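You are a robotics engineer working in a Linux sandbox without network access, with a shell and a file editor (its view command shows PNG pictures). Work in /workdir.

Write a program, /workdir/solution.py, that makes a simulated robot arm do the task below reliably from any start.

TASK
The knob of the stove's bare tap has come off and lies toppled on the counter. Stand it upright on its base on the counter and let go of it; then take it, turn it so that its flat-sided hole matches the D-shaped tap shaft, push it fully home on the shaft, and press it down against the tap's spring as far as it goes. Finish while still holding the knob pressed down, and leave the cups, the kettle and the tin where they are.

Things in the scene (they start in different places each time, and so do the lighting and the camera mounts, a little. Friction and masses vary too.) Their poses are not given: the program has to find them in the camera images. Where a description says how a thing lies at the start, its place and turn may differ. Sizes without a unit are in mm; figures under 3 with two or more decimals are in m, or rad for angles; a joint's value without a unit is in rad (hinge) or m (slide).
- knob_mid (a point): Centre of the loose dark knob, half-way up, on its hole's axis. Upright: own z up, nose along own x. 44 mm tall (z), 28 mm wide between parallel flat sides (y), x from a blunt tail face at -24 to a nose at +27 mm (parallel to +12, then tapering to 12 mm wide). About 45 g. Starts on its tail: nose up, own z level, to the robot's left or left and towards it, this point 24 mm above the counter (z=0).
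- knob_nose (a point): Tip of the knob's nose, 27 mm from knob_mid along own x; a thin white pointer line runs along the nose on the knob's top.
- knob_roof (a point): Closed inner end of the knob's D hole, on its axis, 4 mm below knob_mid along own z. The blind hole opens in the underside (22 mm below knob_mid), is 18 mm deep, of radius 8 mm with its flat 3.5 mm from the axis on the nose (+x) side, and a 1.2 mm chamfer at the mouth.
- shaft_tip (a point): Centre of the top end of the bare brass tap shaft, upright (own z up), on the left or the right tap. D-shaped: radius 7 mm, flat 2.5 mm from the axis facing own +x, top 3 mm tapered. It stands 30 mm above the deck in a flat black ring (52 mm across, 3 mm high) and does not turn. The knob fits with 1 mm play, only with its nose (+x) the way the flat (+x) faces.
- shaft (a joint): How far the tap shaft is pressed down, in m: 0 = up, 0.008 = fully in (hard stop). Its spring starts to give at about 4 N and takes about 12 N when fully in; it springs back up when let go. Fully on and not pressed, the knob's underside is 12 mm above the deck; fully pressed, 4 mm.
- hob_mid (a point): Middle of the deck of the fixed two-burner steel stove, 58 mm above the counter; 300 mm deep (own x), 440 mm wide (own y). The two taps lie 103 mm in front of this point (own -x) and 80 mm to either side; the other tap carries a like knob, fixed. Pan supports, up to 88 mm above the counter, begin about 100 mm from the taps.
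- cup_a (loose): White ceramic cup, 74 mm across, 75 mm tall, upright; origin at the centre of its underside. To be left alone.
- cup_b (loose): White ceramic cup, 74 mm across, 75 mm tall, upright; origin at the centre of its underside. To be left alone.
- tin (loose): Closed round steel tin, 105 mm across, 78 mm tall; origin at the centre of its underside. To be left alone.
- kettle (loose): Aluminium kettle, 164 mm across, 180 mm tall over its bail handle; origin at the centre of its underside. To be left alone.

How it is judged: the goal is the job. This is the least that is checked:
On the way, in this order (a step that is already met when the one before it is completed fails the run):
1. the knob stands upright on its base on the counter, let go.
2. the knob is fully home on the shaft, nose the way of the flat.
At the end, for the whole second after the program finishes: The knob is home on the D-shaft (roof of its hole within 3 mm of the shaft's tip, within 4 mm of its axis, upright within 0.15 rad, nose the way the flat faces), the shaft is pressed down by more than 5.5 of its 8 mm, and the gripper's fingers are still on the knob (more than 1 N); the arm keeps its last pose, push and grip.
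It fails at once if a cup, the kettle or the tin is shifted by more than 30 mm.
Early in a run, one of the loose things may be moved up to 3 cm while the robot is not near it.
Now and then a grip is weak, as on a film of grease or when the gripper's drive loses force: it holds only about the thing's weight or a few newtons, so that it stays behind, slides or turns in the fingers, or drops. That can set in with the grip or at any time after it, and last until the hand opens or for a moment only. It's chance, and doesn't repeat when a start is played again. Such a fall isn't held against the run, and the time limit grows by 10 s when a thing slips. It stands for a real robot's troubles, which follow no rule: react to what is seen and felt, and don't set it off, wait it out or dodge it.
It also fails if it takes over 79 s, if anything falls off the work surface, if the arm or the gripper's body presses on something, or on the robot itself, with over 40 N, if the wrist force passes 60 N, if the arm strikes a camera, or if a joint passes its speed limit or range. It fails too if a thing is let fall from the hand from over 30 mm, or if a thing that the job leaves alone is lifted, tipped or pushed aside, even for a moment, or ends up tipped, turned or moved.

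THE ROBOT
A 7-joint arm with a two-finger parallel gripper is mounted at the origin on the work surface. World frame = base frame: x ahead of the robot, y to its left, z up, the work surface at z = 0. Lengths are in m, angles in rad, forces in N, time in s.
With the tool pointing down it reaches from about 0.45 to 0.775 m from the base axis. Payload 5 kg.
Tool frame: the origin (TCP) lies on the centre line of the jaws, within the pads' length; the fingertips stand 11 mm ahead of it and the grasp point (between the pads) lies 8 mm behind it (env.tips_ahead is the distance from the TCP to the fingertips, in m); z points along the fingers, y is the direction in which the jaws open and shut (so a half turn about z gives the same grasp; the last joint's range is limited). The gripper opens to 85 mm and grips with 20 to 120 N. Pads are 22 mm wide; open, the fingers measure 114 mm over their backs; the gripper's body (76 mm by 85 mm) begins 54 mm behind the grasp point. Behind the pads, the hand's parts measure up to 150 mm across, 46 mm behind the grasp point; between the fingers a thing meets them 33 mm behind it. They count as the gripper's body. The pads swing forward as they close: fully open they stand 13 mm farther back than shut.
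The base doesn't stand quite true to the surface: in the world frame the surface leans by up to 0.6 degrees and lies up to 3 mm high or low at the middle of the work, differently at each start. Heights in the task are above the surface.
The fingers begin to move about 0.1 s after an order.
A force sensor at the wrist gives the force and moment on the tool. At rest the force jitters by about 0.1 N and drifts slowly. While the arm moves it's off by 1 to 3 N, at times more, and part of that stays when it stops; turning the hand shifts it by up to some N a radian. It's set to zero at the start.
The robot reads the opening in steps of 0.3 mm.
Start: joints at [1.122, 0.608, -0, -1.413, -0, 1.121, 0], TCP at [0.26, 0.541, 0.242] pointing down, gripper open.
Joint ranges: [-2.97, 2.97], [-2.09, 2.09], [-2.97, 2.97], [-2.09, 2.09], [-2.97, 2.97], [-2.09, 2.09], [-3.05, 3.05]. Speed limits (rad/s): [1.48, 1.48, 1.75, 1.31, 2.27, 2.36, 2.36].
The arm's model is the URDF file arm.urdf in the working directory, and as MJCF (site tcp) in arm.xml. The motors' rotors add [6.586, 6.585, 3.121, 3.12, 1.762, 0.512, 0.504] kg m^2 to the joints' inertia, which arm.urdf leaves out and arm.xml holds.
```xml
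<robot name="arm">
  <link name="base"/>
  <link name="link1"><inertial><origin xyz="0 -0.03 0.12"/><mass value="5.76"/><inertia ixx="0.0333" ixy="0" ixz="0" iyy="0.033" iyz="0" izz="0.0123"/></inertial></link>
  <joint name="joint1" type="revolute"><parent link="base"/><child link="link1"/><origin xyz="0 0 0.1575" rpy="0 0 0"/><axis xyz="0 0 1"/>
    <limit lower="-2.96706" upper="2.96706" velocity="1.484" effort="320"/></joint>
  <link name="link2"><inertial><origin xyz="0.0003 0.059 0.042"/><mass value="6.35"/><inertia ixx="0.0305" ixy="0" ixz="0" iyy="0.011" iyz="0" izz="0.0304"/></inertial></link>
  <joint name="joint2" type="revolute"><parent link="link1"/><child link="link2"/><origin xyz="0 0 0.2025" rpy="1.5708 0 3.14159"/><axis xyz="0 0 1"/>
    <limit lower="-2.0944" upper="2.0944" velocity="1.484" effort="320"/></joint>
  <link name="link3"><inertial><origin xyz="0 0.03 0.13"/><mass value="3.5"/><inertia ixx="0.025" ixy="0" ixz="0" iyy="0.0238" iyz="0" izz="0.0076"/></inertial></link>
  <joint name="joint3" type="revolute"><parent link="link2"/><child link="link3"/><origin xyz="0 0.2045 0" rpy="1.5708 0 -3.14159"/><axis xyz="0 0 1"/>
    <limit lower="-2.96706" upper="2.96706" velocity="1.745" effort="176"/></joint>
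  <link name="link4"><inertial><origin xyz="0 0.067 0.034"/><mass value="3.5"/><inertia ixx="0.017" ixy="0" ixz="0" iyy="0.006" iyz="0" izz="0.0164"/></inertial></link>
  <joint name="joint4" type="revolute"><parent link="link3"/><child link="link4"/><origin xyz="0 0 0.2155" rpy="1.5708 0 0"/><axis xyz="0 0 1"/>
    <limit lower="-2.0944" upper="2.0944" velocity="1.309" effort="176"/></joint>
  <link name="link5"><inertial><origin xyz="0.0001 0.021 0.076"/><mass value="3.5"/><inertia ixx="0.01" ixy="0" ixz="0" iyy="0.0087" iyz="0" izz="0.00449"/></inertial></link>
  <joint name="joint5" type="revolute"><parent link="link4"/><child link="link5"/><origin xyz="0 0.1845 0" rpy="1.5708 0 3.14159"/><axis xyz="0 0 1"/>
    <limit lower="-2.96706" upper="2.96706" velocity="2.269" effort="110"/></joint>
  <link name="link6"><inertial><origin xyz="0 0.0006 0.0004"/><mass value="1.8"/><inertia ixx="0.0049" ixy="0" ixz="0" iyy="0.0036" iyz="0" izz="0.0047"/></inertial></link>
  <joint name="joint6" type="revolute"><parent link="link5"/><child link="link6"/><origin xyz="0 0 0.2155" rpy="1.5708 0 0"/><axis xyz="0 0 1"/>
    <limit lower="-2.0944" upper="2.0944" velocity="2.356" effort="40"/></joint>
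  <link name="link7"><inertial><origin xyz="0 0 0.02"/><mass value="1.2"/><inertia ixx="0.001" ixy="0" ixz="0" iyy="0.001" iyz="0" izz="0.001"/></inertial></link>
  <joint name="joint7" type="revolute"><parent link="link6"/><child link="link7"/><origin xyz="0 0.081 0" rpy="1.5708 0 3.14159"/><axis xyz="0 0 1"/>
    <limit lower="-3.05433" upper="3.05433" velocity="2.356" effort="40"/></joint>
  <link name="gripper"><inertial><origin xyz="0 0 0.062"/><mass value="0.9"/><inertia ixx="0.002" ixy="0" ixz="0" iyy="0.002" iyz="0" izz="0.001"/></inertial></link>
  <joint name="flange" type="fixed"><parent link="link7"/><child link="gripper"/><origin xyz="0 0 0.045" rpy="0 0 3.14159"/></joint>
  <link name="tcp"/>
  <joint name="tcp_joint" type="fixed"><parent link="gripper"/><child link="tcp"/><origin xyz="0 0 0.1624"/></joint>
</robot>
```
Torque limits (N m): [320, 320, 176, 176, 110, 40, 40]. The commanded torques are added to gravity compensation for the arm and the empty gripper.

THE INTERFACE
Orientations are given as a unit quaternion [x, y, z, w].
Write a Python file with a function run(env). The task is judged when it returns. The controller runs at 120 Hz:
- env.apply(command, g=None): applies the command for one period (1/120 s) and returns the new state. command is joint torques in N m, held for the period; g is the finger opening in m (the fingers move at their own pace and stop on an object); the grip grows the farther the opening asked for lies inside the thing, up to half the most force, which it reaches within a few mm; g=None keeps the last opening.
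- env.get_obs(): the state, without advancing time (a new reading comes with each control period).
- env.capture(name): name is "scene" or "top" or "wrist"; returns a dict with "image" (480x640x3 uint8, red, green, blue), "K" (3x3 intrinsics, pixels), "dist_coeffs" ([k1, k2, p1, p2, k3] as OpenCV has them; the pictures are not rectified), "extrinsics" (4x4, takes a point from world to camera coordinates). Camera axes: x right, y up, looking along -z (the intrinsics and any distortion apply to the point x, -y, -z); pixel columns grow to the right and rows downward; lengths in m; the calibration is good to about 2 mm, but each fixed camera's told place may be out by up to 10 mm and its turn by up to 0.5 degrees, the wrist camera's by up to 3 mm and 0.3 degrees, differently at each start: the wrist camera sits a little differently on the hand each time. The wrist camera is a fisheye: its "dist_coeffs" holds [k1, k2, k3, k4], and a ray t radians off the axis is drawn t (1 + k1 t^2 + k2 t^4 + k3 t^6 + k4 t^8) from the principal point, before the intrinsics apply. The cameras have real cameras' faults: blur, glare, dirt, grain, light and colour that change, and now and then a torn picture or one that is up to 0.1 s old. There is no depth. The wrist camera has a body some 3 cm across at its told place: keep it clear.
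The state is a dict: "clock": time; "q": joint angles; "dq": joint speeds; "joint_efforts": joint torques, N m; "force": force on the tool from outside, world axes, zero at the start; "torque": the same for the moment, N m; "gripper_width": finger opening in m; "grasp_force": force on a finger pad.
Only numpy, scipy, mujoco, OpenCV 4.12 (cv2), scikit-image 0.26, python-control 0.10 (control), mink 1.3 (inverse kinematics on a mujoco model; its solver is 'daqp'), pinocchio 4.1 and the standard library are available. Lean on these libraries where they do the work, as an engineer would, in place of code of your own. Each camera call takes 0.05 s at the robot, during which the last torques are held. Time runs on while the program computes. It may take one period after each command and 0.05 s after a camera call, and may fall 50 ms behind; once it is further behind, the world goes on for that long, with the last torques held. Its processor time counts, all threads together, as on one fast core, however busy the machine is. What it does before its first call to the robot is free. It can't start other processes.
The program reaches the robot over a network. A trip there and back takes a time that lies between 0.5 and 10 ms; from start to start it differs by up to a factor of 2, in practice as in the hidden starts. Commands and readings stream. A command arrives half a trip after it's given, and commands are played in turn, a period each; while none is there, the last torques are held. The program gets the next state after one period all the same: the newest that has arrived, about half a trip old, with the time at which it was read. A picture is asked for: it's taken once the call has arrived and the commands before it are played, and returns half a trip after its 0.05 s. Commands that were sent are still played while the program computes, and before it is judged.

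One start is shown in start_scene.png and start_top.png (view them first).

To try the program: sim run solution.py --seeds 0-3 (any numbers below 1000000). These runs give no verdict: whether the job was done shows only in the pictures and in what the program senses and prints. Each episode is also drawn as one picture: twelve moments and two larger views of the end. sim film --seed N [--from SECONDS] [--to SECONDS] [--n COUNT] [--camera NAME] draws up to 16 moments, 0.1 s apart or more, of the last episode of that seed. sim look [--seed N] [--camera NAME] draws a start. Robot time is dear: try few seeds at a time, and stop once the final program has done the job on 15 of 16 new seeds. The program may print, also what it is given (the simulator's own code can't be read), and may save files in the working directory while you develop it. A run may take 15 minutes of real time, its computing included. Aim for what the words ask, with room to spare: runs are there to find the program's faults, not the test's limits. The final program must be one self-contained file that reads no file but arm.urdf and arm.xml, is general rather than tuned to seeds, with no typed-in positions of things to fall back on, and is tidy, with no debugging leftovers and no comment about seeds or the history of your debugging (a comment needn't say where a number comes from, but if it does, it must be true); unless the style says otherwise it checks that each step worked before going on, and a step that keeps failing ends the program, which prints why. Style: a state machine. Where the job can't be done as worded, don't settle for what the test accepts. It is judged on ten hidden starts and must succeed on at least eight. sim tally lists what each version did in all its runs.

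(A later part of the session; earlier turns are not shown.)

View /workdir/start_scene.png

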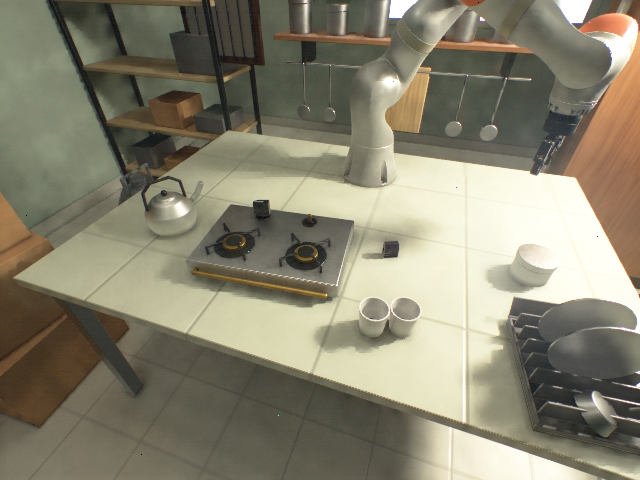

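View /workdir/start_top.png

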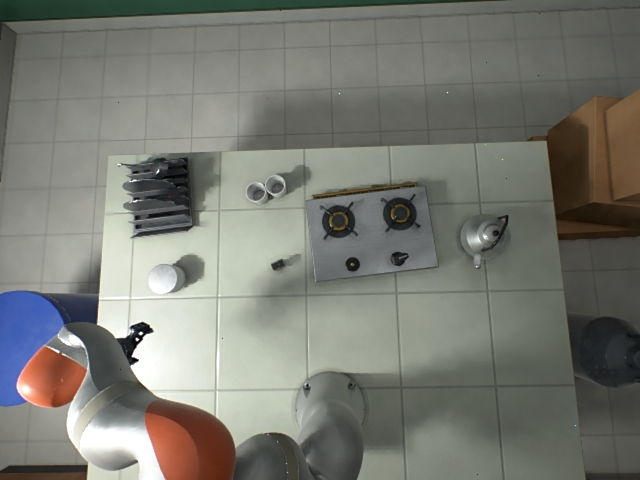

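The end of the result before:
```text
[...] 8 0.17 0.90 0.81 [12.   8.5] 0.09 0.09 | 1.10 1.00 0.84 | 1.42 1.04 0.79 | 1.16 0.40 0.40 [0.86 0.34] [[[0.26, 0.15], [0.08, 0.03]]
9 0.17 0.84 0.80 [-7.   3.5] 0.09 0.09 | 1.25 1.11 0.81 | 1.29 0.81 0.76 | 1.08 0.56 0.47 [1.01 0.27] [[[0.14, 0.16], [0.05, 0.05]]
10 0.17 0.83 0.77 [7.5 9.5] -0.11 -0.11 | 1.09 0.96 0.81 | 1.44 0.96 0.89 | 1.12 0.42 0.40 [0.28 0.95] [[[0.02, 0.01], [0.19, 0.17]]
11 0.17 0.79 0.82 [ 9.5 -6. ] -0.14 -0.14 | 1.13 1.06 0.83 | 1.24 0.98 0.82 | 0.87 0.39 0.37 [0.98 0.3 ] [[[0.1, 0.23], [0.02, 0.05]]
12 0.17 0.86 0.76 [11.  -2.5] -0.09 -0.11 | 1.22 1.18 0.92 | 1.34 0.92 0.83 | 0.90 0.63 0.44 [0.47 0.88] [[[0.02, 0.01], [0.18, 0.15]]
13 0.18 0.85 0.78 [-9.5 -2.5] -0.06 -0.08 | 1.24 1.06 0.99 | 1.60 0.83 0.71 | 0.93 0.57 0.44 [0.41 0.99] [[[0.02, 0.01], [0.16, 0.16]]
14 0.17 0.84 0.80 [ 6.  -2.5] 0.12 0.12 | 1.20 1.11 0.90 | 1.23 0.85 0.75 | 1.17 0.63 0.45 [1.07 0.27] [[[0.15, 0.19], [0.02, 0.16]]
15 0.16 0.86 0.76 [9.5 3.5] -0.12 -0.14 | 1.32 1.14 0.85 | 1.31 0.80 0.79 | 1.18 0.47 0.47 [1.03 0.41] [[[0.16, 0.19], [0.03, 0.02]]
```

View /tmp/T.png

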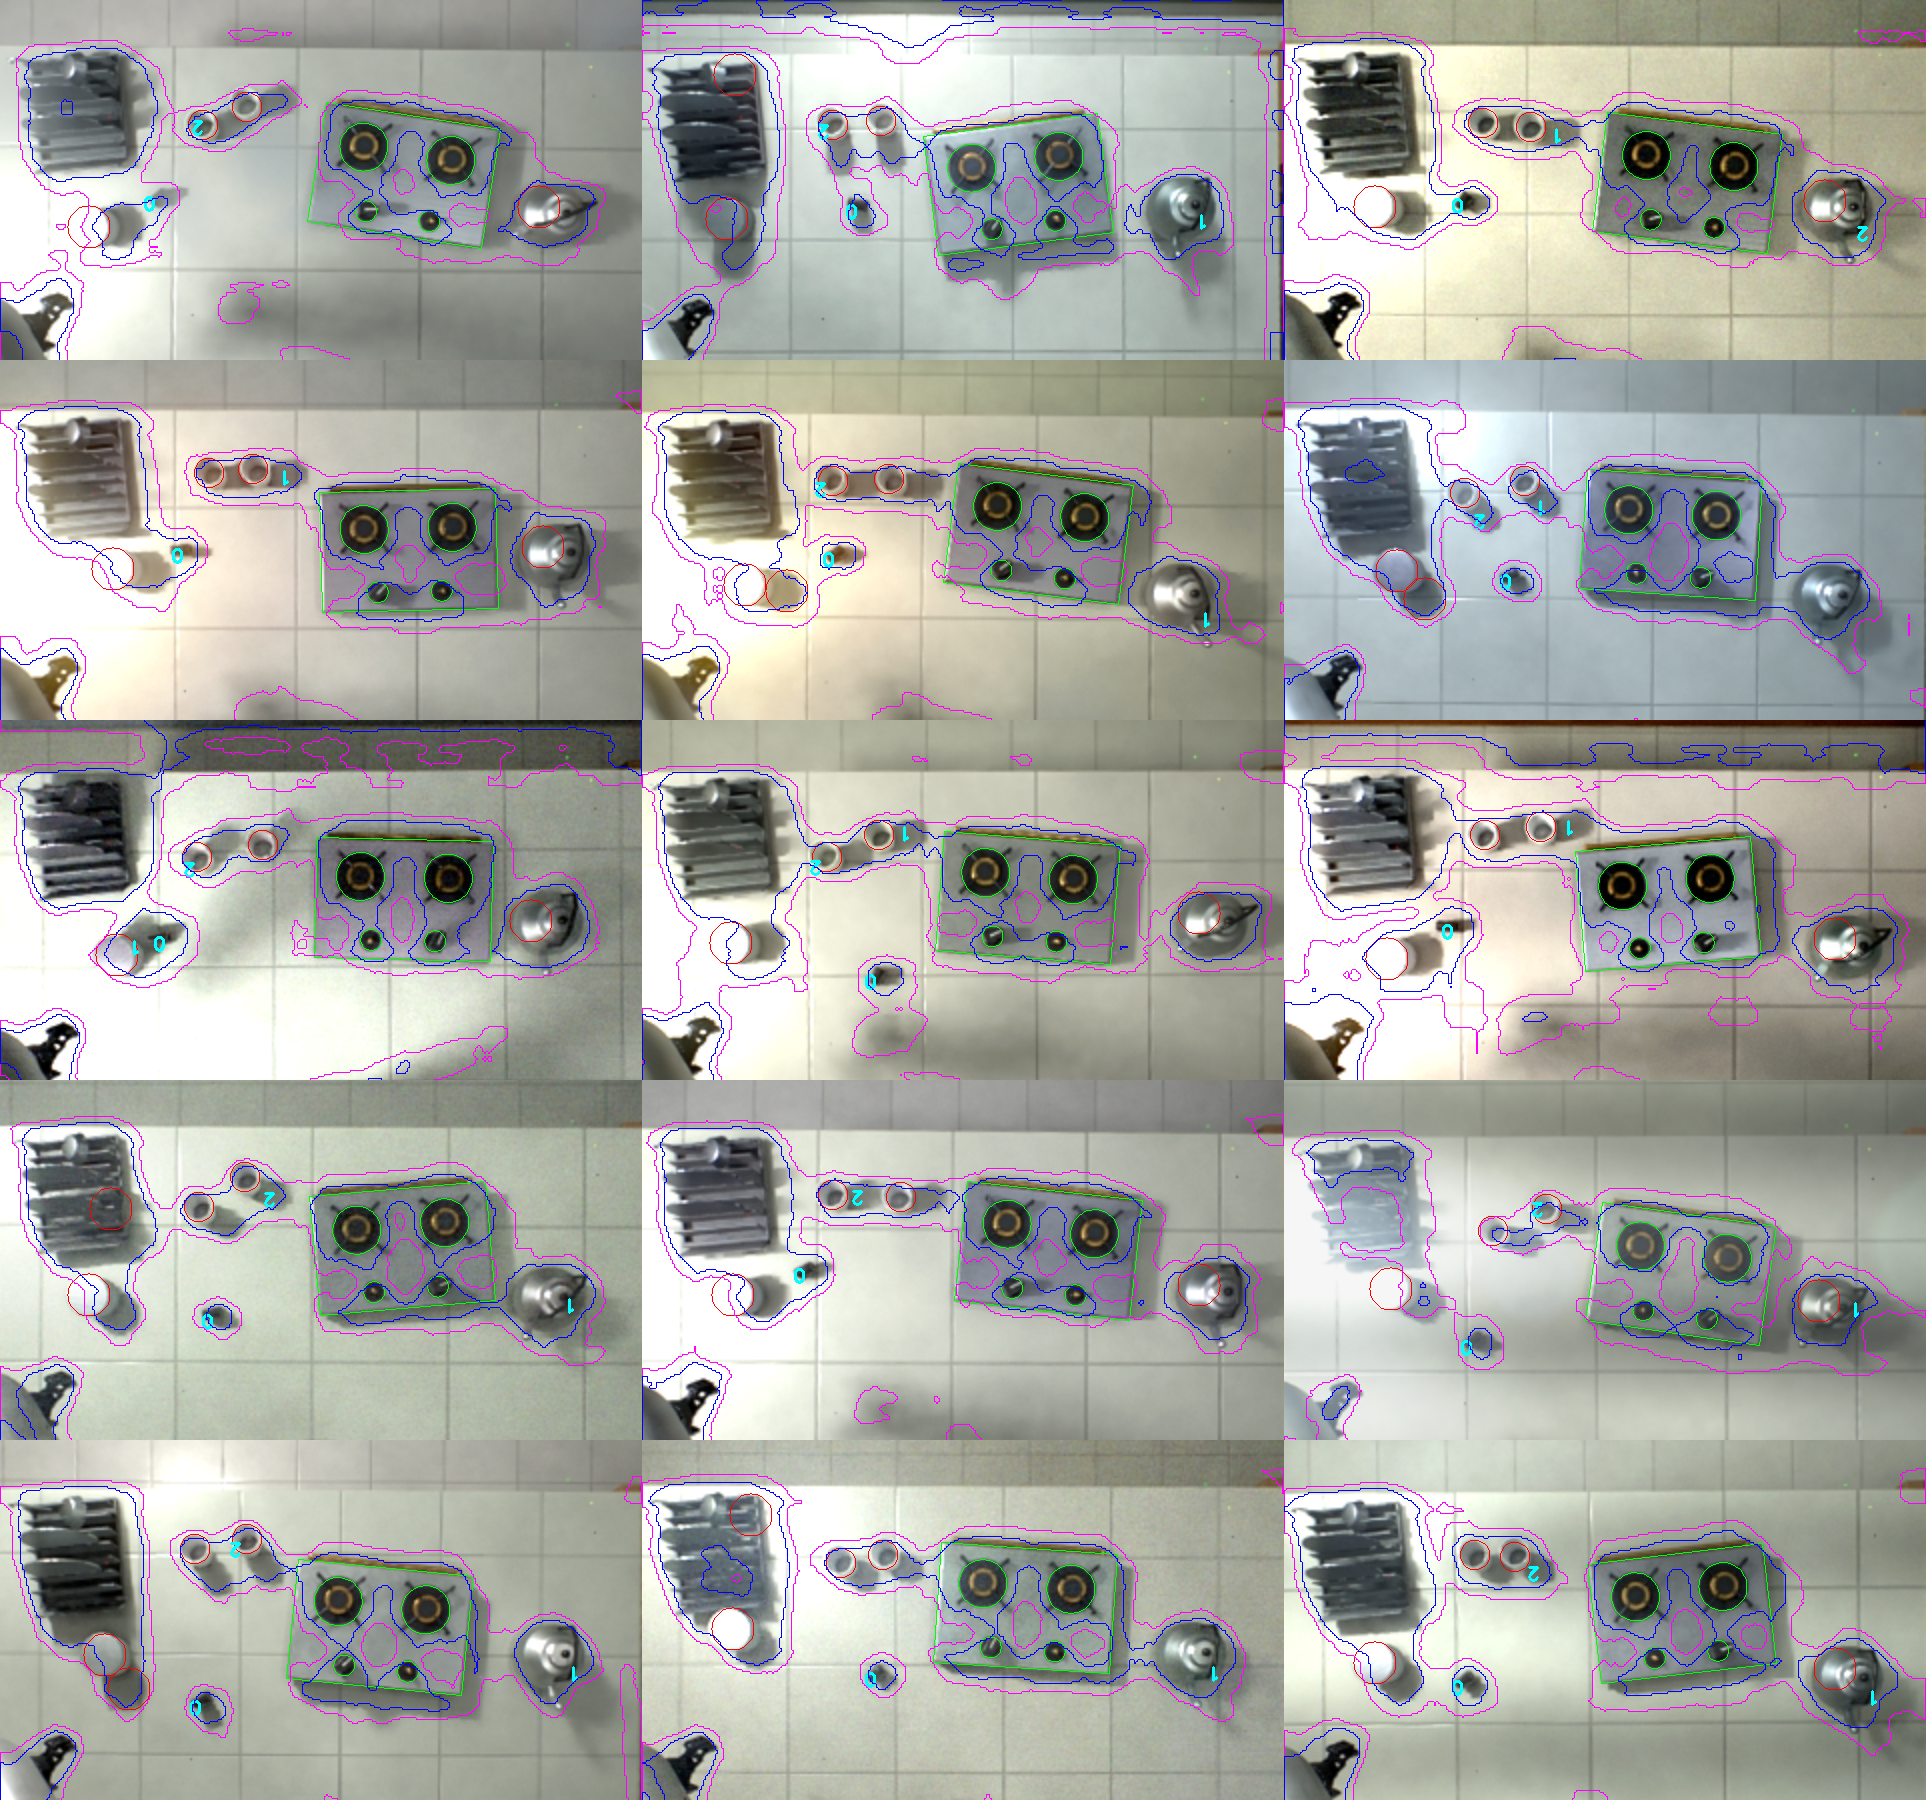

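```bash
cd /workdir; cat >> vis.py <<'E'


def find_edges(view, points, directions, reach, image=None):
    """Near each outline point, the best step from dark to light across the outline.

    Returns the pixels, the outward normals, the step's distance in pixels and its strength (0 to 1).
    """
    pixels = view.project(points)
    tangents = unit(view.project(points + 1e-4 * directions) - pixels)
    normals = tangents[:, ::-1] * [-1, 1]
    steps = np.arange(-reach - 1, reach + 1.01, 0.5)
    profile = np.mean([view.sample((pixels + k * tangents)[:, None] + steps[:, None] * normals[:, None], image)
                       for k in (-1.5, 0, 1.5)], 0)
    rise = profile[:, 4:] - profile[:, :-4]
    steps = steps[2:-2]
    best = np.argmax(rise * np.exp(-0.5 * (steps / (1.5 * reach)) ** 2), 1).clip(1, len(steps) - 2)
    before, peak, after = (rise[np.arange(len(best)), best + k] for k in (-1, 0, 1))
    shift = (0.25 * (after - before) / np.maximum(2 * peak - before - after, 1e-6)).clip(-0.5, 0.5)
    peak = np.maximum(peak, 0)
    inside = ((pixels > 3) & (pixels < np.array(view.grey.shape[::-1]) - 4)).all(1)
    return pixels, normals, steps[best] + shift, inside * peak ** 2 / (peak ** 2 + 0.08 ** 2)


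def fit_outline(views, outline, position, rotation, spread, reaches, tick, images=None):
    """Shift and turn about z a rigid model until its outline lies on the pictures' edges.

    outline(view, position, rotation) gives points and directions, anticlockwise as seen; spread says
    how far x, y, z and the turn may be out. Returns the pose and the share of the outline that fits.
    """
    start, base, x = np.array(position, float), rotation, np.zeros(4)
    prior = np.diag(1 / np.square(spread))
    for reach in reaches:
        rows, errors, weights = [], [], []
        for view, image in zip(views, images or [None] * len(views)):
            tick()
            points, directions = outline(view, position, rotation)
            pixels, normals, error, strength = find_edges(view, points, directions, reach, image)
            motions = (X, Y, Z, np.cross(Z, points - position))
            rows.append(np.stack([((view.project(points + 1e-4 * m) - pixels) * normals).sum(1) / 1e-4
                                  for m in motions], 1))
            errors.append(error)
            weights.append(strength)
        J, error, strength = np.vstack(rows), np.concatenate(errors), np.concatenate(weights)
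        step = np.zeros(4)
        for scale in (0.7 * reach, 0.4 * reach, 0.3 * reach):
            w = 0.2 * strength / (1 + ((error - J @ step) / scale) ** 2) ** 2
            step = np.linalg.solve(J.T * w @ J + prior, J.T * w @ error - prior @ x)
        x += step
        position, rotation = start + x[:3], turn(x[3]) @ base
    return position, rotation, np.mean(strength * np.exp(-0.5 * ((error - J @ step) / 1.2) ** 2))

PAD_TIP=-0.002
def finger_outline(view, position, rotation):
    points, directions = [], []
    for side in (1, -1):
        corners = np.array([[0.011, 0.0495, PAD_TIP], [0.011, 0.0427, PAD_TIP], [-0.011, 0.0427, PAD_TIP], [-0.011, 0.0427, PAD_TIP-0.025]]) * [1, side, 1]
        for a, b in zip(corners, corners[1:]):
            points.append(np.linspace(a, b, 14)[2:-2])
            directions.append(np.tile(side * unit(b - a), (10, 1)))
    return np.vstack(points) @ rotation.T + position, np.vstack(directions) @ rotation.T

def flat_outline(polygon, spacing):
    points, directions = (level(a, 0) for a in along(polygon, spacing))
    return lambda view, position, rotation: (points @ rotation.T + position, directions @ rotation.T)
E
cat > /tmp/t2.py <<'E'
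import sys;sys.path.insert(0,'/workdir')
from vis import *
import pickle,time
np.set_printoptions(precision=2,suppress=True)
p0=np.array([0.26020123, 0.54034849, 0.24184711]);R0=np.array([[ 4.33873954e-01,  9.00973472e-01, -4.40414591e-04],[ 9.00973067e-01, -4.33874177e-01, -8.54715364e-04],[-9.61160387e-04, -2.59629500e-05, -9.99999538e-01]])
no=lambda:0
T=[];D={}
def draw(v,P,c,r,k=4):
    im=cv2.resize((v.rgb.clip(0,1.3)**.6*200).clip(0,255).astype('u1'),None,fx=k,fy=k,interpolation=cv2.INTER_CUBIC)
    for u in v.project(P): cv2.circle(im,((u+.5)*k).astype(int),1,(255,0,0),-1)
    return im
for s in range(16):
    v=View(pickle.load(open(f'data/s{s}.pkl','rb'))[2],True)
    p,R,q=fit_outline([v],finger_outline,p0,R0,[.003,.003,.003,.003],[18,12,8,5,3,2,2],no);D[s]=(p-p0)@R0
    print(s,D[s]*1e3,round(q,2))
    im=draw(v,finger_outline(v,p,R)[0],0,0,3);T.append(np.hstack([im[870:1200,560:760],im[870:1200,1420:1620]]))
print(np.mean(list(D.values()),0)*1e3)
cv2.imwrite(f'/tmp/T.png',np.vstack([np.hstack(T[i:i+4]) for i in range(0,16,4)])[...,::-1])
for s in (0,1,5):
    out=pickle.load(open(f'data/p1_{s}.pkl','rb'))[0]
    for c in out[:7]:
        Tt=np.eye(4);Tt[:3,3],Tt[:3,:3]=c['pose'];print(np.linalg.inv(c['extrinsics']@Tt)[:3,3]*1e3,end='')
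    print()
    for c in out[3:7]:
        v=View(c,True);pf=fit_outline([v],finger_outline,*c['pose'],[.003,.003,.003,.003],[18,12,8,5,3,2,2],no)
        v.eye=v.eye-c['pose'][1]@D[s]
        g=Grid(c['pose'][0],0.07,0.001);sc,xy=g.peak(outline_score(edge_field(v.plan(g,0.061)),g,[circle(0.026)]))
        p,R,q=fit_outline([v],flat_outline(circle(0.0258),0.002),level(xy,0.061),np.eye(3),[.003,.003,.005,.001],[6,4,3,2],no)
        p2,R,q=fit_outline([v],flat_outline(circle(0.0258),0.002),level(xy,0.061),np.eye(3),[.003,.003,.00001,.001],[6,4,3,2],no)
        print(s,round(sc,2),p*1e3,p2*1e3,round(q,2),(pf[0]-c['pose'][0])@c['pose'][1]*1e3)
E
python /tmp/t2.py
```

View /tmp/T.png

```text
0 [-3.7   1.25 -1.59] 0.65
1 [-3.36 -1.56 -0.39] 0.74
2 [-4.27  0.88 -0.73] 0.64
3 [-2.07  0.48 -1.8 ] 0.67
4 [-1.31  0.35  1.35] 0.63
5 [-0.23  1.19  1.65] 0.74
6 [-2.14  1.32 -3.14] 0.63
7 [-2.12 -0.43 -1.44] 0.63
8 [-0.9  -0.68 -1.39] 0.53
9 [-2.16  1.7  -1.73] 0.64
10 [-3.69 -1.52  0.35] 0.63
11 [-4.4   1.28 -0.1 ] 0.66
12 [-1.29  0.26 -1.75] 0.7
13 [-2.15  2.   -2.41] 0.66
14 [-3.36  1.16 -1.47] 0.66
15 [-1.6  -2.2  -2.85] 0.64
[-2.42  0.34 -1.09]
[  68.75  -14.32 -131.63][  68.73  -14.31 -131.52][  68.63  -14.21 -131.68][  68.71  -14.29 -131.58][  68.75  -14.32 -131.63][  68.74  -14.32 -131.6 ][  68.74  -14.31 -131.62]
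0 0.81 [ 495.7  -273.     55.39] [ 496.01 -272.61   61.  ] 0.6 [-3.88  1.28 -1.01]
0 0.8 [ 495.49 -273.31   55.68] [ 496.24 -272.78   61.  ] 0.53 [-3.73  1.26 -1.05]
0 0.79 [ 494.84 -272.39   56.02] [ 494.96 -271.46   61.  ] 0.54 [-3.92  1.26 -0.9 ]
0 0.79 [ 494.72 -274.02   55.75] [ 494.55 -274.95   61.  ] 0.51 [-3.93  1.32 -0.95]
[  68.75  -14.32 -131.63][  68.75  -14.31 -131.62][  68.77  -14.36 -131.56][  68.74  -14.29 -131.61][  68.76  -14.33 -131.67][  68.7   -14.31 -131.6 ][  68.78  -14.36 -131.7 ]
1 0.88 [ 511.68 -246.65   61.52] [ 511.65 -246.69   61.  ] 0.8 [-4.59  0.39  1.94]
1 0.87 [ 511.67 -246.84   60.36] [ 511.76 -246.78   61.  ] 0.78 [-3.14 -0.65 -1.73]
1 0.89 [ 509.42 -244.94   60.25] [ 509.28 -244.7    61.  ] 0.78 [-3.46 -1.8   0.03]
1 0.87 [ 509.88 -248.99   59.72] [ 509.75 -249.27   61.  ] 0.77 [-3.31 -1.52  0.25]
[  68.75  -14.32 -131.63][  68.73  -14.37 -131.58][  68.8   -14.35 -131.59][  68.75  -14.28 -131.67][  68.75  -14.3  -131.61][  68.75  -14.31 -131.64][  68.8   -14.33 -131.63]
5 0.83 [523.24 -79.52  61.44] [523.17 -79.54  61.  ] 0.68 [-0.46  1.31  1.9 ]
5 0.86 [522.83 -79.64  58.39] [523.45 -79.76  61.  ] 0.71 [0.33 1.63 0.17]
5 0.85 [520.58 -77.09  58.9 ] [520.34 -76.71  61.  ] 0.71 [-0.24  1.04  1.69]
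5 0.84 [520.7  -82.05  59.14] [520.71 -82.69  61.  ] 0.74 [-0.33  1.17  1.64]
```

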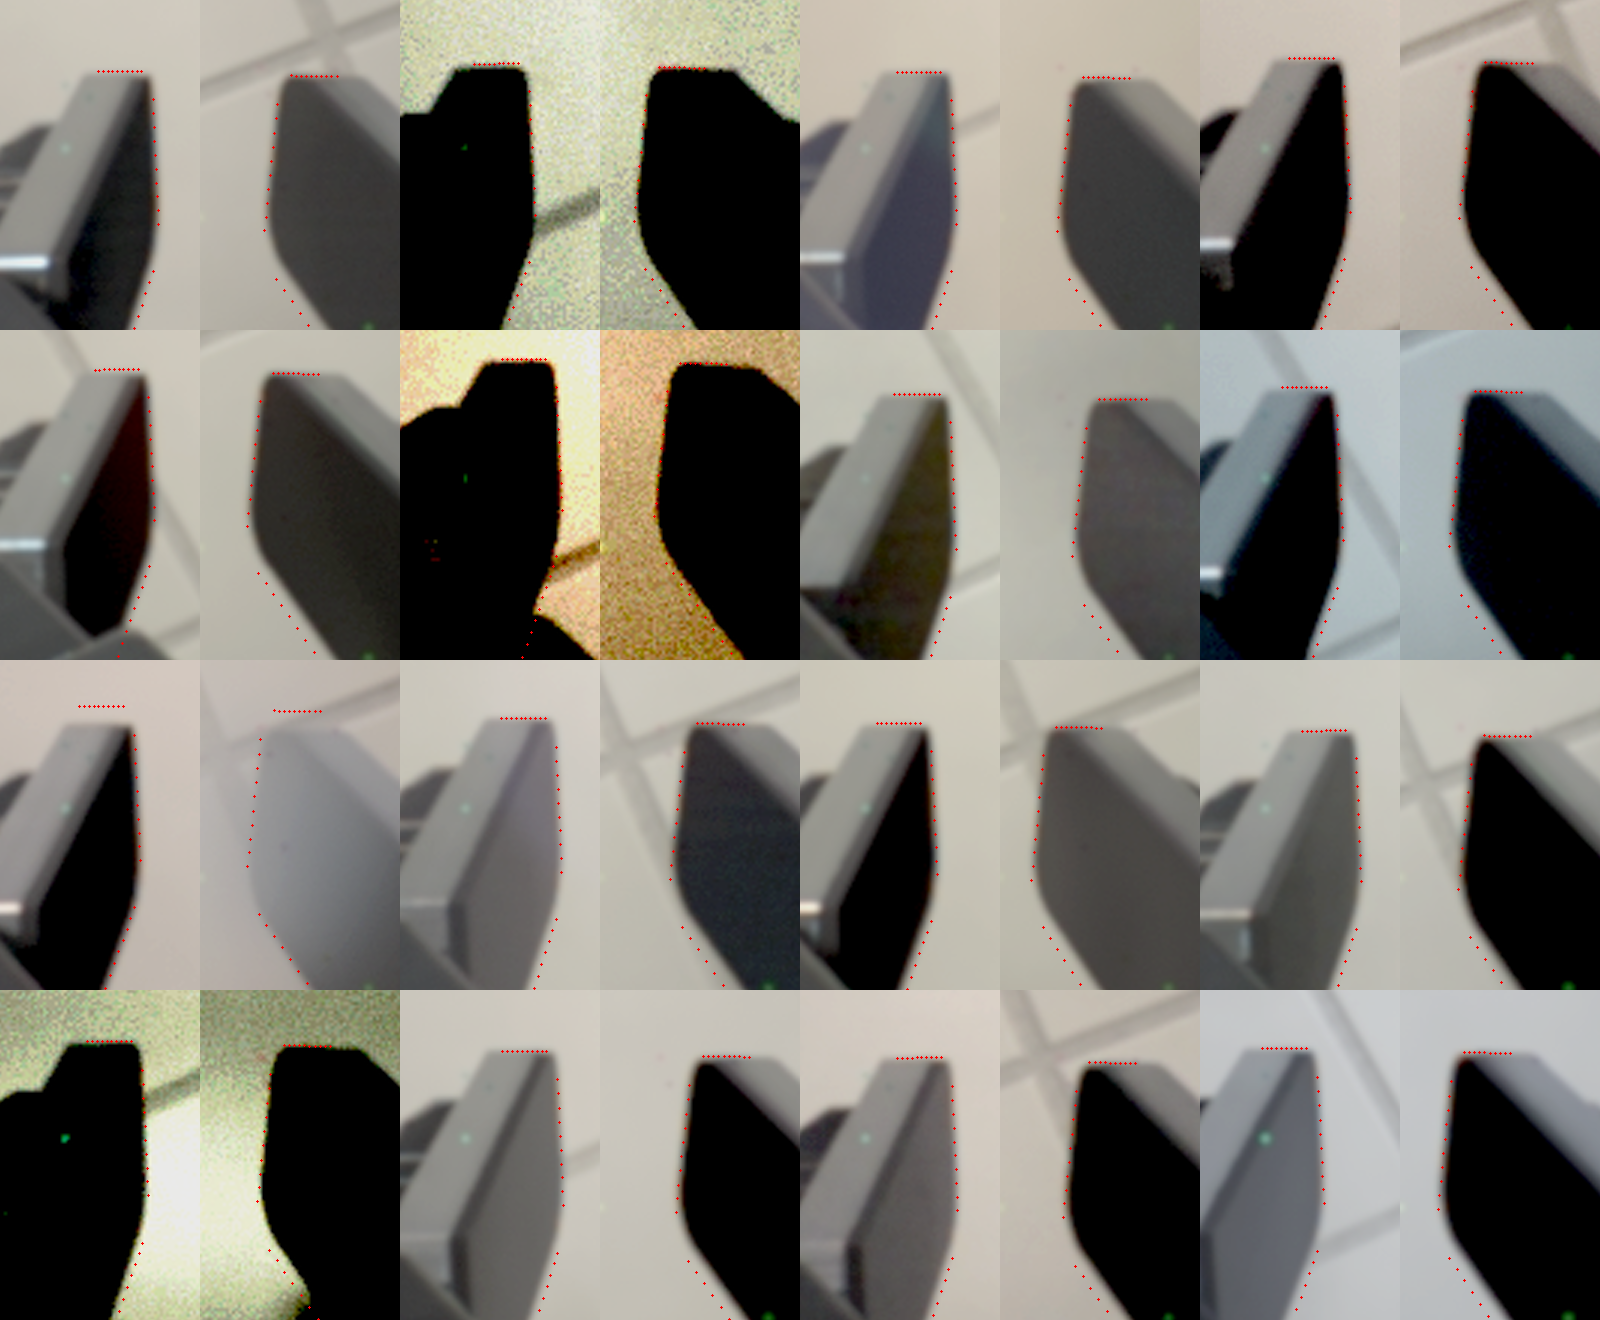

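```bash
cd /workdir; python - <<'E'
s=open('vis.py').read()
a=s.index('PAD_TIP=');b=s.index('def flat_outline')
s=s[:a]+s[b:]+'''

def find_ring(view, guess, tick):
    """Centre of the tap's black ring on the level of the guess, or None if no bare tap is there."""
    grid = Grid(guess, 0.065, 0.001)
    field = edge_field(view.plan(grid, guess[2]))
    _, xy = grid.peak(outline_score(field, grid, [circle(RING_RADIUS)]))
    centre, _, fit = fit_outline([view], flat_outline(circle(RING_RADIUS), 0.002), level(xy, guess[2]),
                                 np.eye(3), [0.003, 0.003, 0.004, 0.001], (6, 4, 3, 2), tick)
    return centre, fit


def solve_mount(views, sightings):
    """The point on which the lines of sight meet, and the camera's sideways error (in its own axes) that makes them."""
    rows, sides = [], []
    for view, point in zip(views, sightings):
        ray = unit(point - view.eye)
        across = np.eye(3) - np.outer(ray, ray)
        rows.append(np.c_[across, -across @ np.c_[unit(view.axes[:, :2].T * [1, 1, 0]).T]])
        sides.append(across @ point)
    A, b = np.vstack(rows), np.concatenate(sides)
    x = np.linalg.lstsq(A, b, rcond=None)[0]
    return x[:3], views[0].axes.T @ (x[3:] @ unit(views[0].axes[:, :2].T * [1, 1, 0])), np.abs(A @ x - b).max()

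RING_RADIUS=0.0258
def dee(r,f):
    a=np.arccos(f/r); t=np.linspace(a,2*np.pi-a,24); return r*np.c_[np.cos(t),np.sin(t)]

def find_flat(views, tip, tick, shape):
    grid = Grid(tip, 0.012, 0.0003)
    images = []
    for view in views:
        red = cv2.GaussianBlur(view.rgb[..., 0] - 0.5 * view.rgb[..., 2], (0, 0), 0.7)
        images.append(-red / max(np.percentile(view.plan(grid, tip[2], red)[grid.distance(tip) < 0.005], 60), 0.02))
    slope = np.dstack(np.gradient(np.mean([v.plan(grid, tip[2], i).clip(-1.1, 0) for v, i in zip(views, images)], 0)))
    near = grid.distance(tip) < 0.002
    fits = [grid.peak(outline_score(slope, grid, [shape @ turn(yaw)[:2, :2].T]) * near) + (yaw,) for yaw in np.arange(-np.pi, np.pi, 0.1)]
    _, xy, yaw = max(fits, key=lambda fit: fit[0])
    images=[0.4*i.clip(-1.1,0) for i in images]
    return fit_outline(views, flat_outline(shape, 0.0006), level(xy, tip[2]), turn(yaw), [0.001, 0.001, 0.001, 0.2], (4, 3, 2, 2), tick, images)+(yaw,images)
'''
open('vis.py','w').write(s)
E
cat > /tmp/t3.py <<'E'
import sys;sys.path.insert(0,'/workdir')
from vis import *
import pickle,time
np.set_printoptions(precision=2,suppress=True)
no=lambda:0
def draw(v,P,r,sz=400):
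    u=v.project(P);c=u.mean(0).astype(int);k=sz/(2*r)
    M=np.array([[k,0,sz/2-k*c[0]],[0,k,sz/2-k*c[1]]]);im=cv2.warpAffine(v.rgb,M,(sz,sz),flags=cv2.INTER_CUBIC)
    im=((im/np.percentile(im,99.5)).clip(0,1)**.6*255).astype('u1')
    for p in u: cv2.circle(im,(p*k+M[:,2]).round().astype(int),1,(255,0,0),-1)
    return im
if __name__=='__main__':
  T=[];C={}
  for s in (0,1,5):
    out=pickle.load(open(f'data/p1_{s}.pkl','rb'))[0]
    V=[View(c,True) for c in out[3:7]];S=[find_ring(v,level(c['pose'][0][:2],0.061),no)[0] for v,c in zip(V,out[3:7])]
    p,d,e=solve_mount(V,S);print(s,p*1e3,d*1e3,e*1e3);C[s]=d
    for v in V: v.eye=v.eye+v.axes@d
    for r,f in((.0055,.001),(.0058,.0013),(.006,.0015),(.006,.002),(.006,.0025),(.0065,.002),(.007,.0025)):
        t,R,q,y,_=find_flat(V,p+[0,0,.027],no,dee(r,f));print(r,f,(t-p)*1e3,np.degrees([y,np.arctan2(R[1,0],R[0,0])]),round(q,2))
    for v in V:
        t,R,q,y,_=find_flat([v],p+[0,0,.027],no,dee(.006,.0018));print('  ',(t-p)*1e3,np.degrees([y,np.arctan2(R[1,0],R[0,0])]),round(q,2))
        T.append(draw(v,flat_outline(dee(.006,.0018),.0006)(v,t,R)[0],30))
  pickle.dump(C,open('/tmp/C.pkl','wb'))
  cv2.imwrite(f'/tmp/T.png',np.vstack([np.hstack(T[i:i+4]) for i in range(0,12,4)])[...,::-1])
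E
python /tmp/t3.py
```

View /tmp/T.png

```text
0 [ 494.79 -273.05   60.38] [-1.04 -2.01 -0.57] 0.17427096376942952
0.0055 0.001 [-1.14  0.98 27.23] [-71.14 -71.96] 0.38
0.0058 0.0013 [-0.86  0.63 27.52] [-25.3  -22.23] 0.41
0.006 0.0015 [-0.61  0.43 27.72] [-36.76 -30.99] 0.45
0.006 0.002 [-0.56  0.34 27.79] [-36.76 -38.04] 0.51
0.006 0.0025 [-0.58  0.45 28.06] [-36.76 -37.4 ] 0.55
0.0065 0.002 [-0.25  0.13 27.53] [-36.76 -37.71] 0.51
0.007 0.0025 [ 0.32 -0.01 27.53] [-36.76 -37.93] 0.41
   [-0.79  0.31 27.06] [-36.76 -35.96] 0.57
   [-0.94  0.19 27.01] [-36.76 -35.59] 0.5
   [ 0.61 -1.09 27.22] [-42.49 -40.35] 0.51
   [-0.57  0.95 27.1 ] [-42.49 -44.63] 0.61
1 [ 509.54 -247.11   59.75] [ 1.74 -1.46 -0.41] 0.04705672994070875
0.0055 0.001 [ 0.88 -0.11 27.66] [-53.95 -47.27] 0.59
0.0058 0.0013 [ 0.75 -0.03 28.38] [-53.95 -48.41] 0.71
0.006 0.0015 [ 0.96 -0.   28.45] [-53.95 -51.62] 0.72
0.006 0.002 [ 0.91  0.01 28.2 ] [-48.22 -45.97] 0.64
0.006 0.0025 [ 0.68  0.02 27.52] [-42.49 -43.11] 0.56
0.0065 0.002 [ 1.12 -0.24 27.32] [-59.68 -60.04] 0.52
0.007 0.0025 [ 1.55 -1.37 27.77] [-88.33 -87.78] 0.42
   [ 0.52  0.07 27.03] [-48.22 -49.75] 0.81
   [ 0.36 -0.09 26.99] [-53.95 -51.65] 0.7
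   [ 1.44 -0.75 27.05] [-48.22 -48.55] 0.8
   [ 0.75  0.98 26.99] [-48.22 -47.95] 0.76
5 [520.44 -79.64  56.16] [-1.27  1.9   0.54] 0.08519190358649564
0.0055 0.001 [ 0.56  0.08 27.35] [-76.87 -79.1 ] 0.51
0.0058 0.0013 [ 0.4   0.06 27.97] [-76.87 -80.61] 0.61
0.006 0.0015 [ 0.4   0.19 28.22] [-76.87 -81.47] 0.65
0.006 0.002 [ 0.17  0.53 27.94] [-82.6  -82.99] 0.63
0.006 0.0025 [-0.07  0.74 27.37] [-82.6  -85.57] 0.57
0.0065 0.002 [ 0.28 -0.01 27.6 ] [-88.33 -89.99] 0.52
0.007 0.0025 [ 0.79 -0.08 27.17] [-88.33 -83.02] 0.38
   [ 0.25  0.27 27.01] [-82.6 -82.5] 0.81
   [-0.35  0.18 27.04] [-82.6  -83.05] 0.73
   [ 0.81 -0.76 27.06] [-82.6  -81.44] 0.74
   [ 0.81  1.1  26.99] [-82.6  -82.06] 0.78
```

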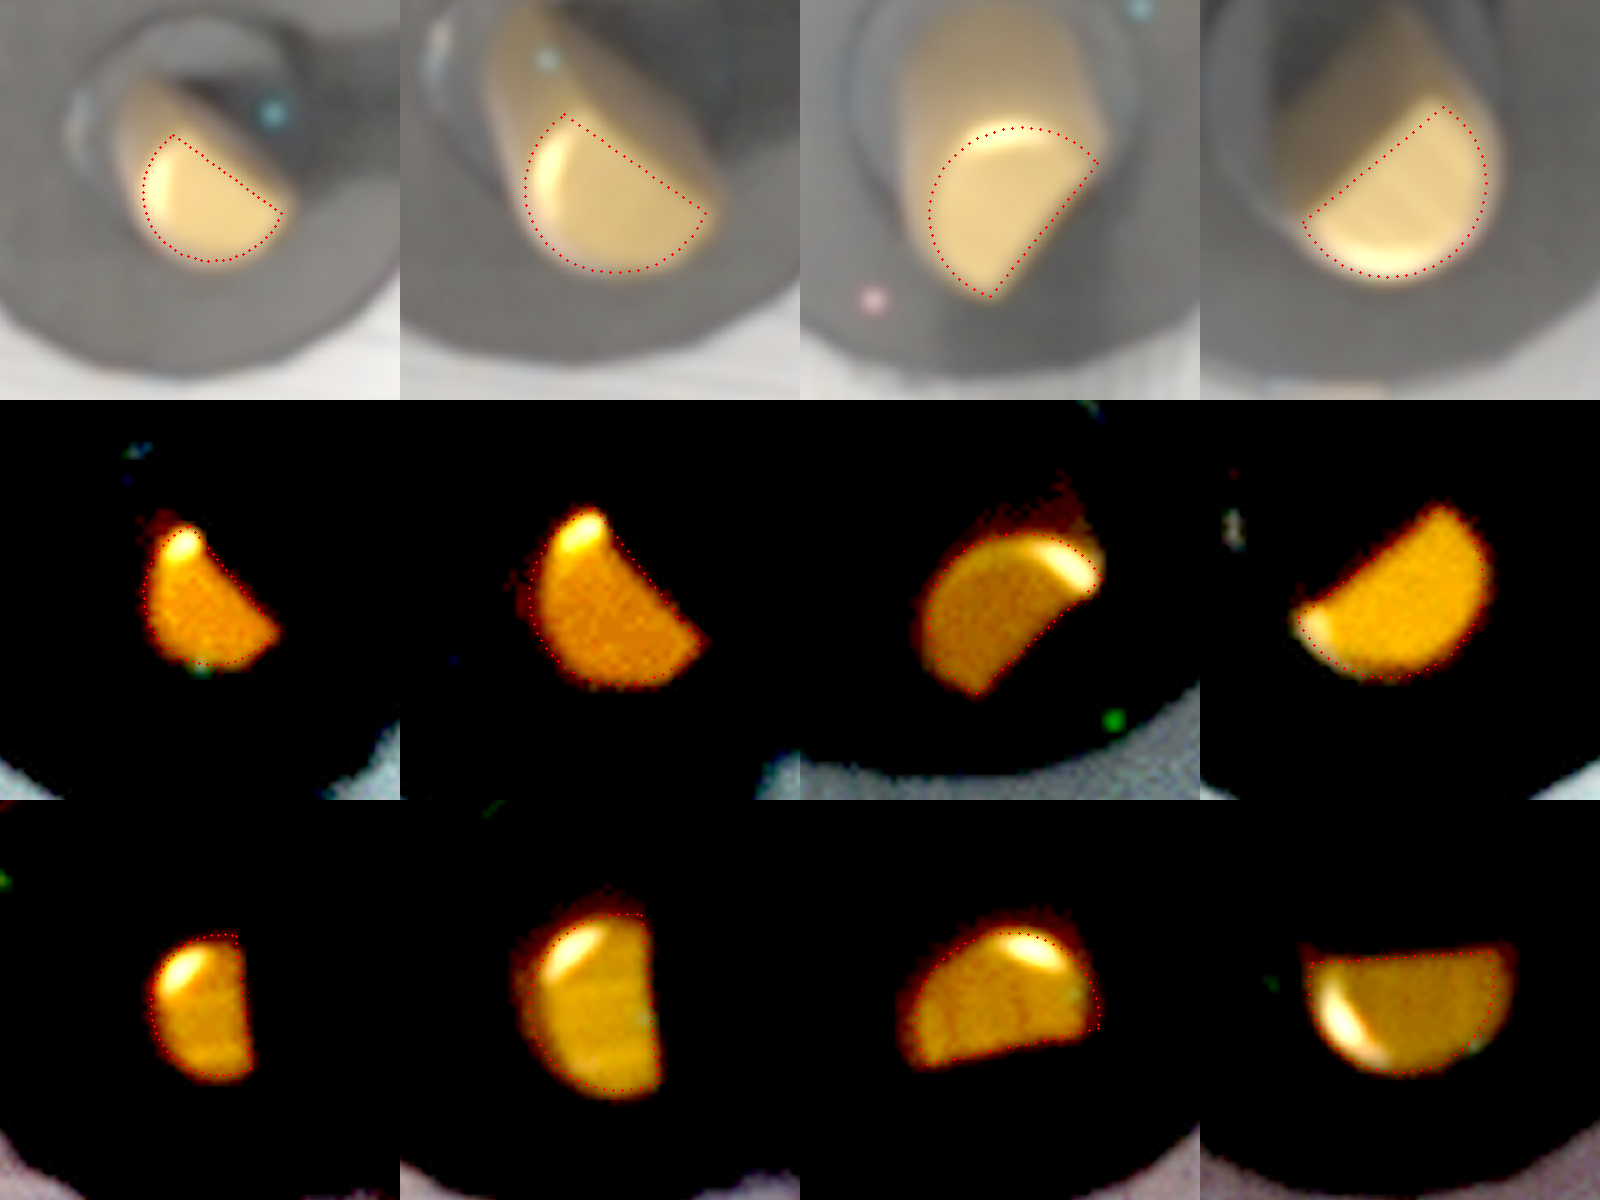

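```bash
cd /workdir; cat >> vis.py <<'E'

KNOB_PLAN = np.array([[27, 6], [12, 14], [-20, 14], [-24, 10], [-24, -10], [-20, -14], [12, -14], [27, -6]]) * 1e-3
KNOB_CORNERS = np.vstack([level(KNOB_PLAN, 0.022), level(KNOB_PLAN, -0.022)])
POINTER = np.linspace([0.004, 0, 0.022], [0.021, 0, 0.022], 10)
RESTS = [(np.eye(3), 2 * np.pi), (turn(-np.pi / 2, Y), np.pi), (turn(np.pi / 2, X), 2 * np.pi), (turn(np.pi / 2, Y), np.pi)]


def rest_height(rotation):
    """Height of the knob's middle over its lowest corner."""
    return -(KNOB_CORNERS @ rotation[2]).min()


def knob_silhouette(view, position, rotation):
    """The knob's outermost corners as the camera sees them, anticlockwise."""
    corners = KNOB_CORNERS @ rotation.T + position
    seen = (corners - view.eye) @ view.axes
    return corners[cv2.convexHull((seen[:, :2] / seen[:, 2:]).astype(np.float32), clockwise=True, returnPoints=False)[:, 0]]


def knob_outline(view, position, rotation):
    return along(knob_silhouette(view, position, rotation), 0.002)


def pointer_evidence(views, position, rotation):
    """From +1, the white line shows where this pose puts it, to -1, it should show there and does not."""
    votes = []
    for view in views:
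        if unit(view.eye - position - 0.022 * rotation[:, 2]) @ rotation[:, 2] > 0.1:
            lines = POINTER + np.linspace(-0.006, 0.006, 13)[:, None, None] * Y
            grey = view.sample(view.project(lines @ rotation.T + position))
            votes.append(np.median(grey[4:9].max(0) - np.maximum(grey[:2].mean(0), grey[-2:].mean(0))))
    return np.clip(max(votes) / 0.08 - 1, -1, 1) if votes else 0.0


def find_knob(views, guess, floor, tick):
    """The knob's resting poses near the guess that fit the pictures, best first: (score, position, rotation, pointer)."""
    grid, z = Grid(guess, 0.085, 0.0015), floor + 0.024
    fields = [edge_field(view.plan(grid, z), 1.2, 0.08) for view in views]
    found = []
    for rest, period in RESTS:
        middle, starts = level(guess[:2], floor + rest_height(rest)), []
        for yaw in np.arange(0, period - 0.01, np.pi / 18):
            tick()
            score = 0
            for view, field in zip(views, fields):
                rays = knob_silhouette(view, middle, turn(yaw) @ rest) - view.eye
                shadow = view.eye + rays * (z - view.eye[2]) / rays[:, 2:]
                score = score + outline_score(field, grid, [(shadow - middle)[:, :2]])
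            starts.append(grid.peak(score) + (yaw,))
        tops = [s for i, s in enumerate(starts) if s[0] >= max(starts[i - 1][0], starts[(i + 1) % len(starts)][0])]
        for _, xy, yaw in sorted(tops, key=lambda s: -s[0])[:3]:
            position, rotation, fit = fit_outline(views, knob_outline, level(xy, middle[2]), turn(yaw) @ rest,
                                                  [0.005, 0.005, 0.002, 0.2], (8, 6, 4, 3, 2), tick)
            for twin in (rotation, rotation @ turn(np.pi, X)):
                pointer = pointer_evidence(views, position, twin)
                found.append((fit + 0.1 * pointer, position, twin, pointer))
    return sorted(found, key=lambda f: -f[0])
E
cat > /tmp/t4.py <<'E'
import sys;sys.path.insert(0,'/tmp')
from t3 import *
C=pickle.load(open('/tmp/C.pkl','rb'));T=[]
for s in (0,1,5):
    out=pickle.load(open(f'data/p1_{s}.pkl','rb'))[0]
    V=[View(c,True) for c in out[1:3]]
    for v in V: v.eye=v.eye+v.axes@C[s]
    p,R=out[1]['pose'];t=time.time();F=find_knob(V,p+R[:,0]*0.025,0,no);print(time.time()-t)
    for f in F[:5]: print(s,round(f[0],2),f[1]*1e3,f[2][2],f[2][:,2],f[3])
    for v in V: T.append(draw(v,np.vstack([knob_outline(v,*F[0][1:3])[0],POINTER@F[0][2].T+F[0][1]]),75,600))
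cv2.imwrite(f'/tmp/T.png',np.vstack([np.hstack(T[i::2]) for i in (0,1)])[...,::-1])
E
python /tmp/t4.py
```

View /tmp/T.png

```text
0.5458512306213379
0 0.57 [552.2  409.35  24.8 ] [ 1.  0. -0.] [-0.65  0.76 -0.  ] 1.0
0 0.47 [552.2  409.35  24.8 ] [1. 0. 0.] [ 0.65 -0.76  0.  ] 0.0
0 0.46 [553.33 409.7   25.83] [-1.  0.  0.] [-0.64  0.76  0.  ] 1.0
0 0.42 [552.14 409.13  21.34] [ 0.  0. -1.] [-0. -0. -1.] 0.0
0 0.36 [553.33 409.7   25.83] [-1.  0. -0.] [ 0.64 -0.76 -0.  ] 0.0
0.519045352935791
1 0.68 [551.08 255.51  23.39] [ 1.  0. -0.] [ 0.14  0.99 -0.  ] 1.0
1 0.58 [551.08 255.51  23.39] [1. 0. 0.] [-0.14 -0.99  0.  ] 0.0
1 0.42 [549.06 256.84  26.98] [-1.  0. -0.] [-0.02 -1.   -0.  ] 0.0
1 0.41 [550.86 255.02  21.73] [ 0.  0. -1.] [ 0. -0. -1.] 0.0
1 0.38 [543.07 252.99  14.94] [0. 1. 0.] [ 0.99 -0.17  0.  ] 0.0
0.5060927867889404
5 0.68 [514.64 243.73  24.1 ] [ 1.  0. -0.] [-0.46  0.89 -0.  ] 1.0
5 0.58 [514.64 243.73  24.1 ] [1. 0. 0.] [ 0.46 -0.89  0.  ] 0.0
5 0.55 [514.15 243.57  26.43] [-1.  0.  0.] [-0.47  0.88  0.  ] 1.0
5 0.48 [516.67 243.82  22.1 ] [0. 0. 1.] [0. 0. 1.] 0.8470317
5 0.45 [514.15 243.57  26.43] [-1.  0. -0.] [ 0.47 -0.88 -0.  ] 0.0
```

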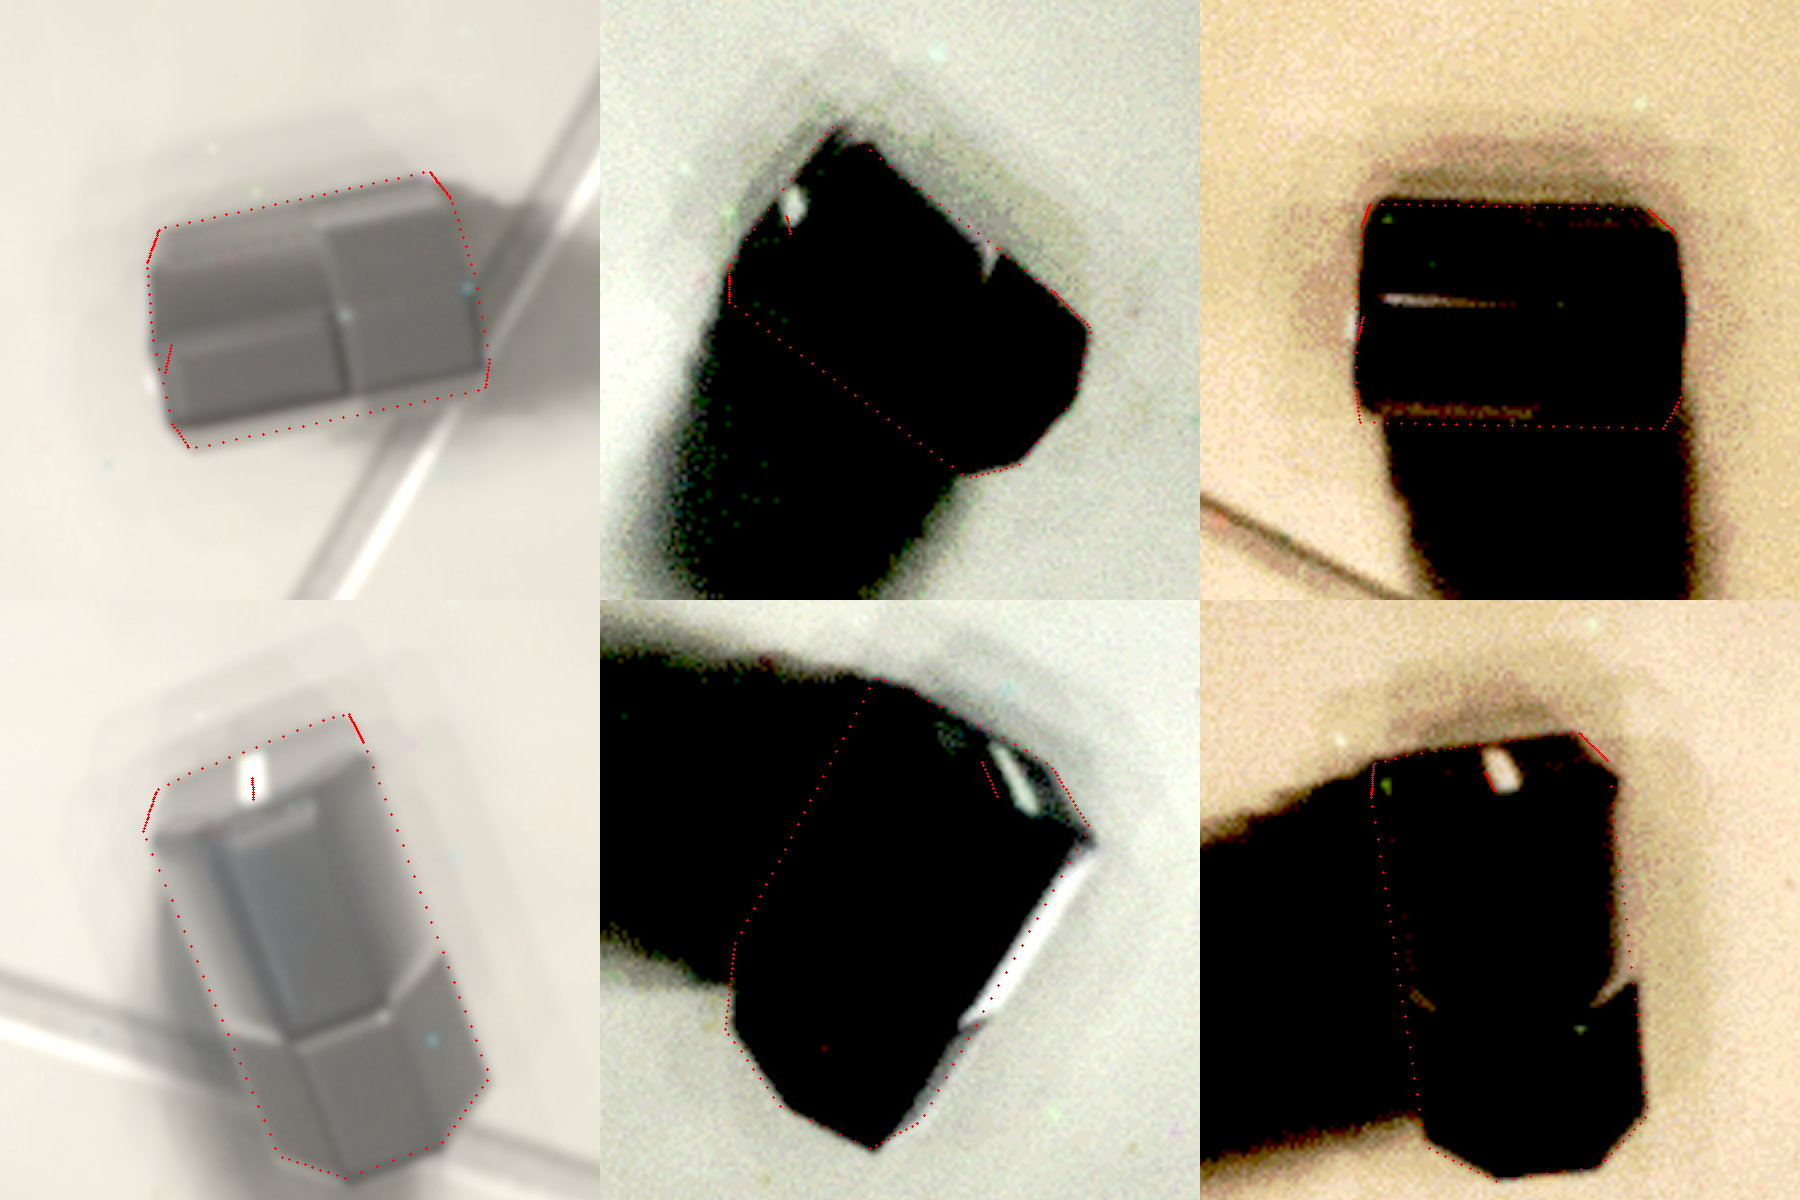

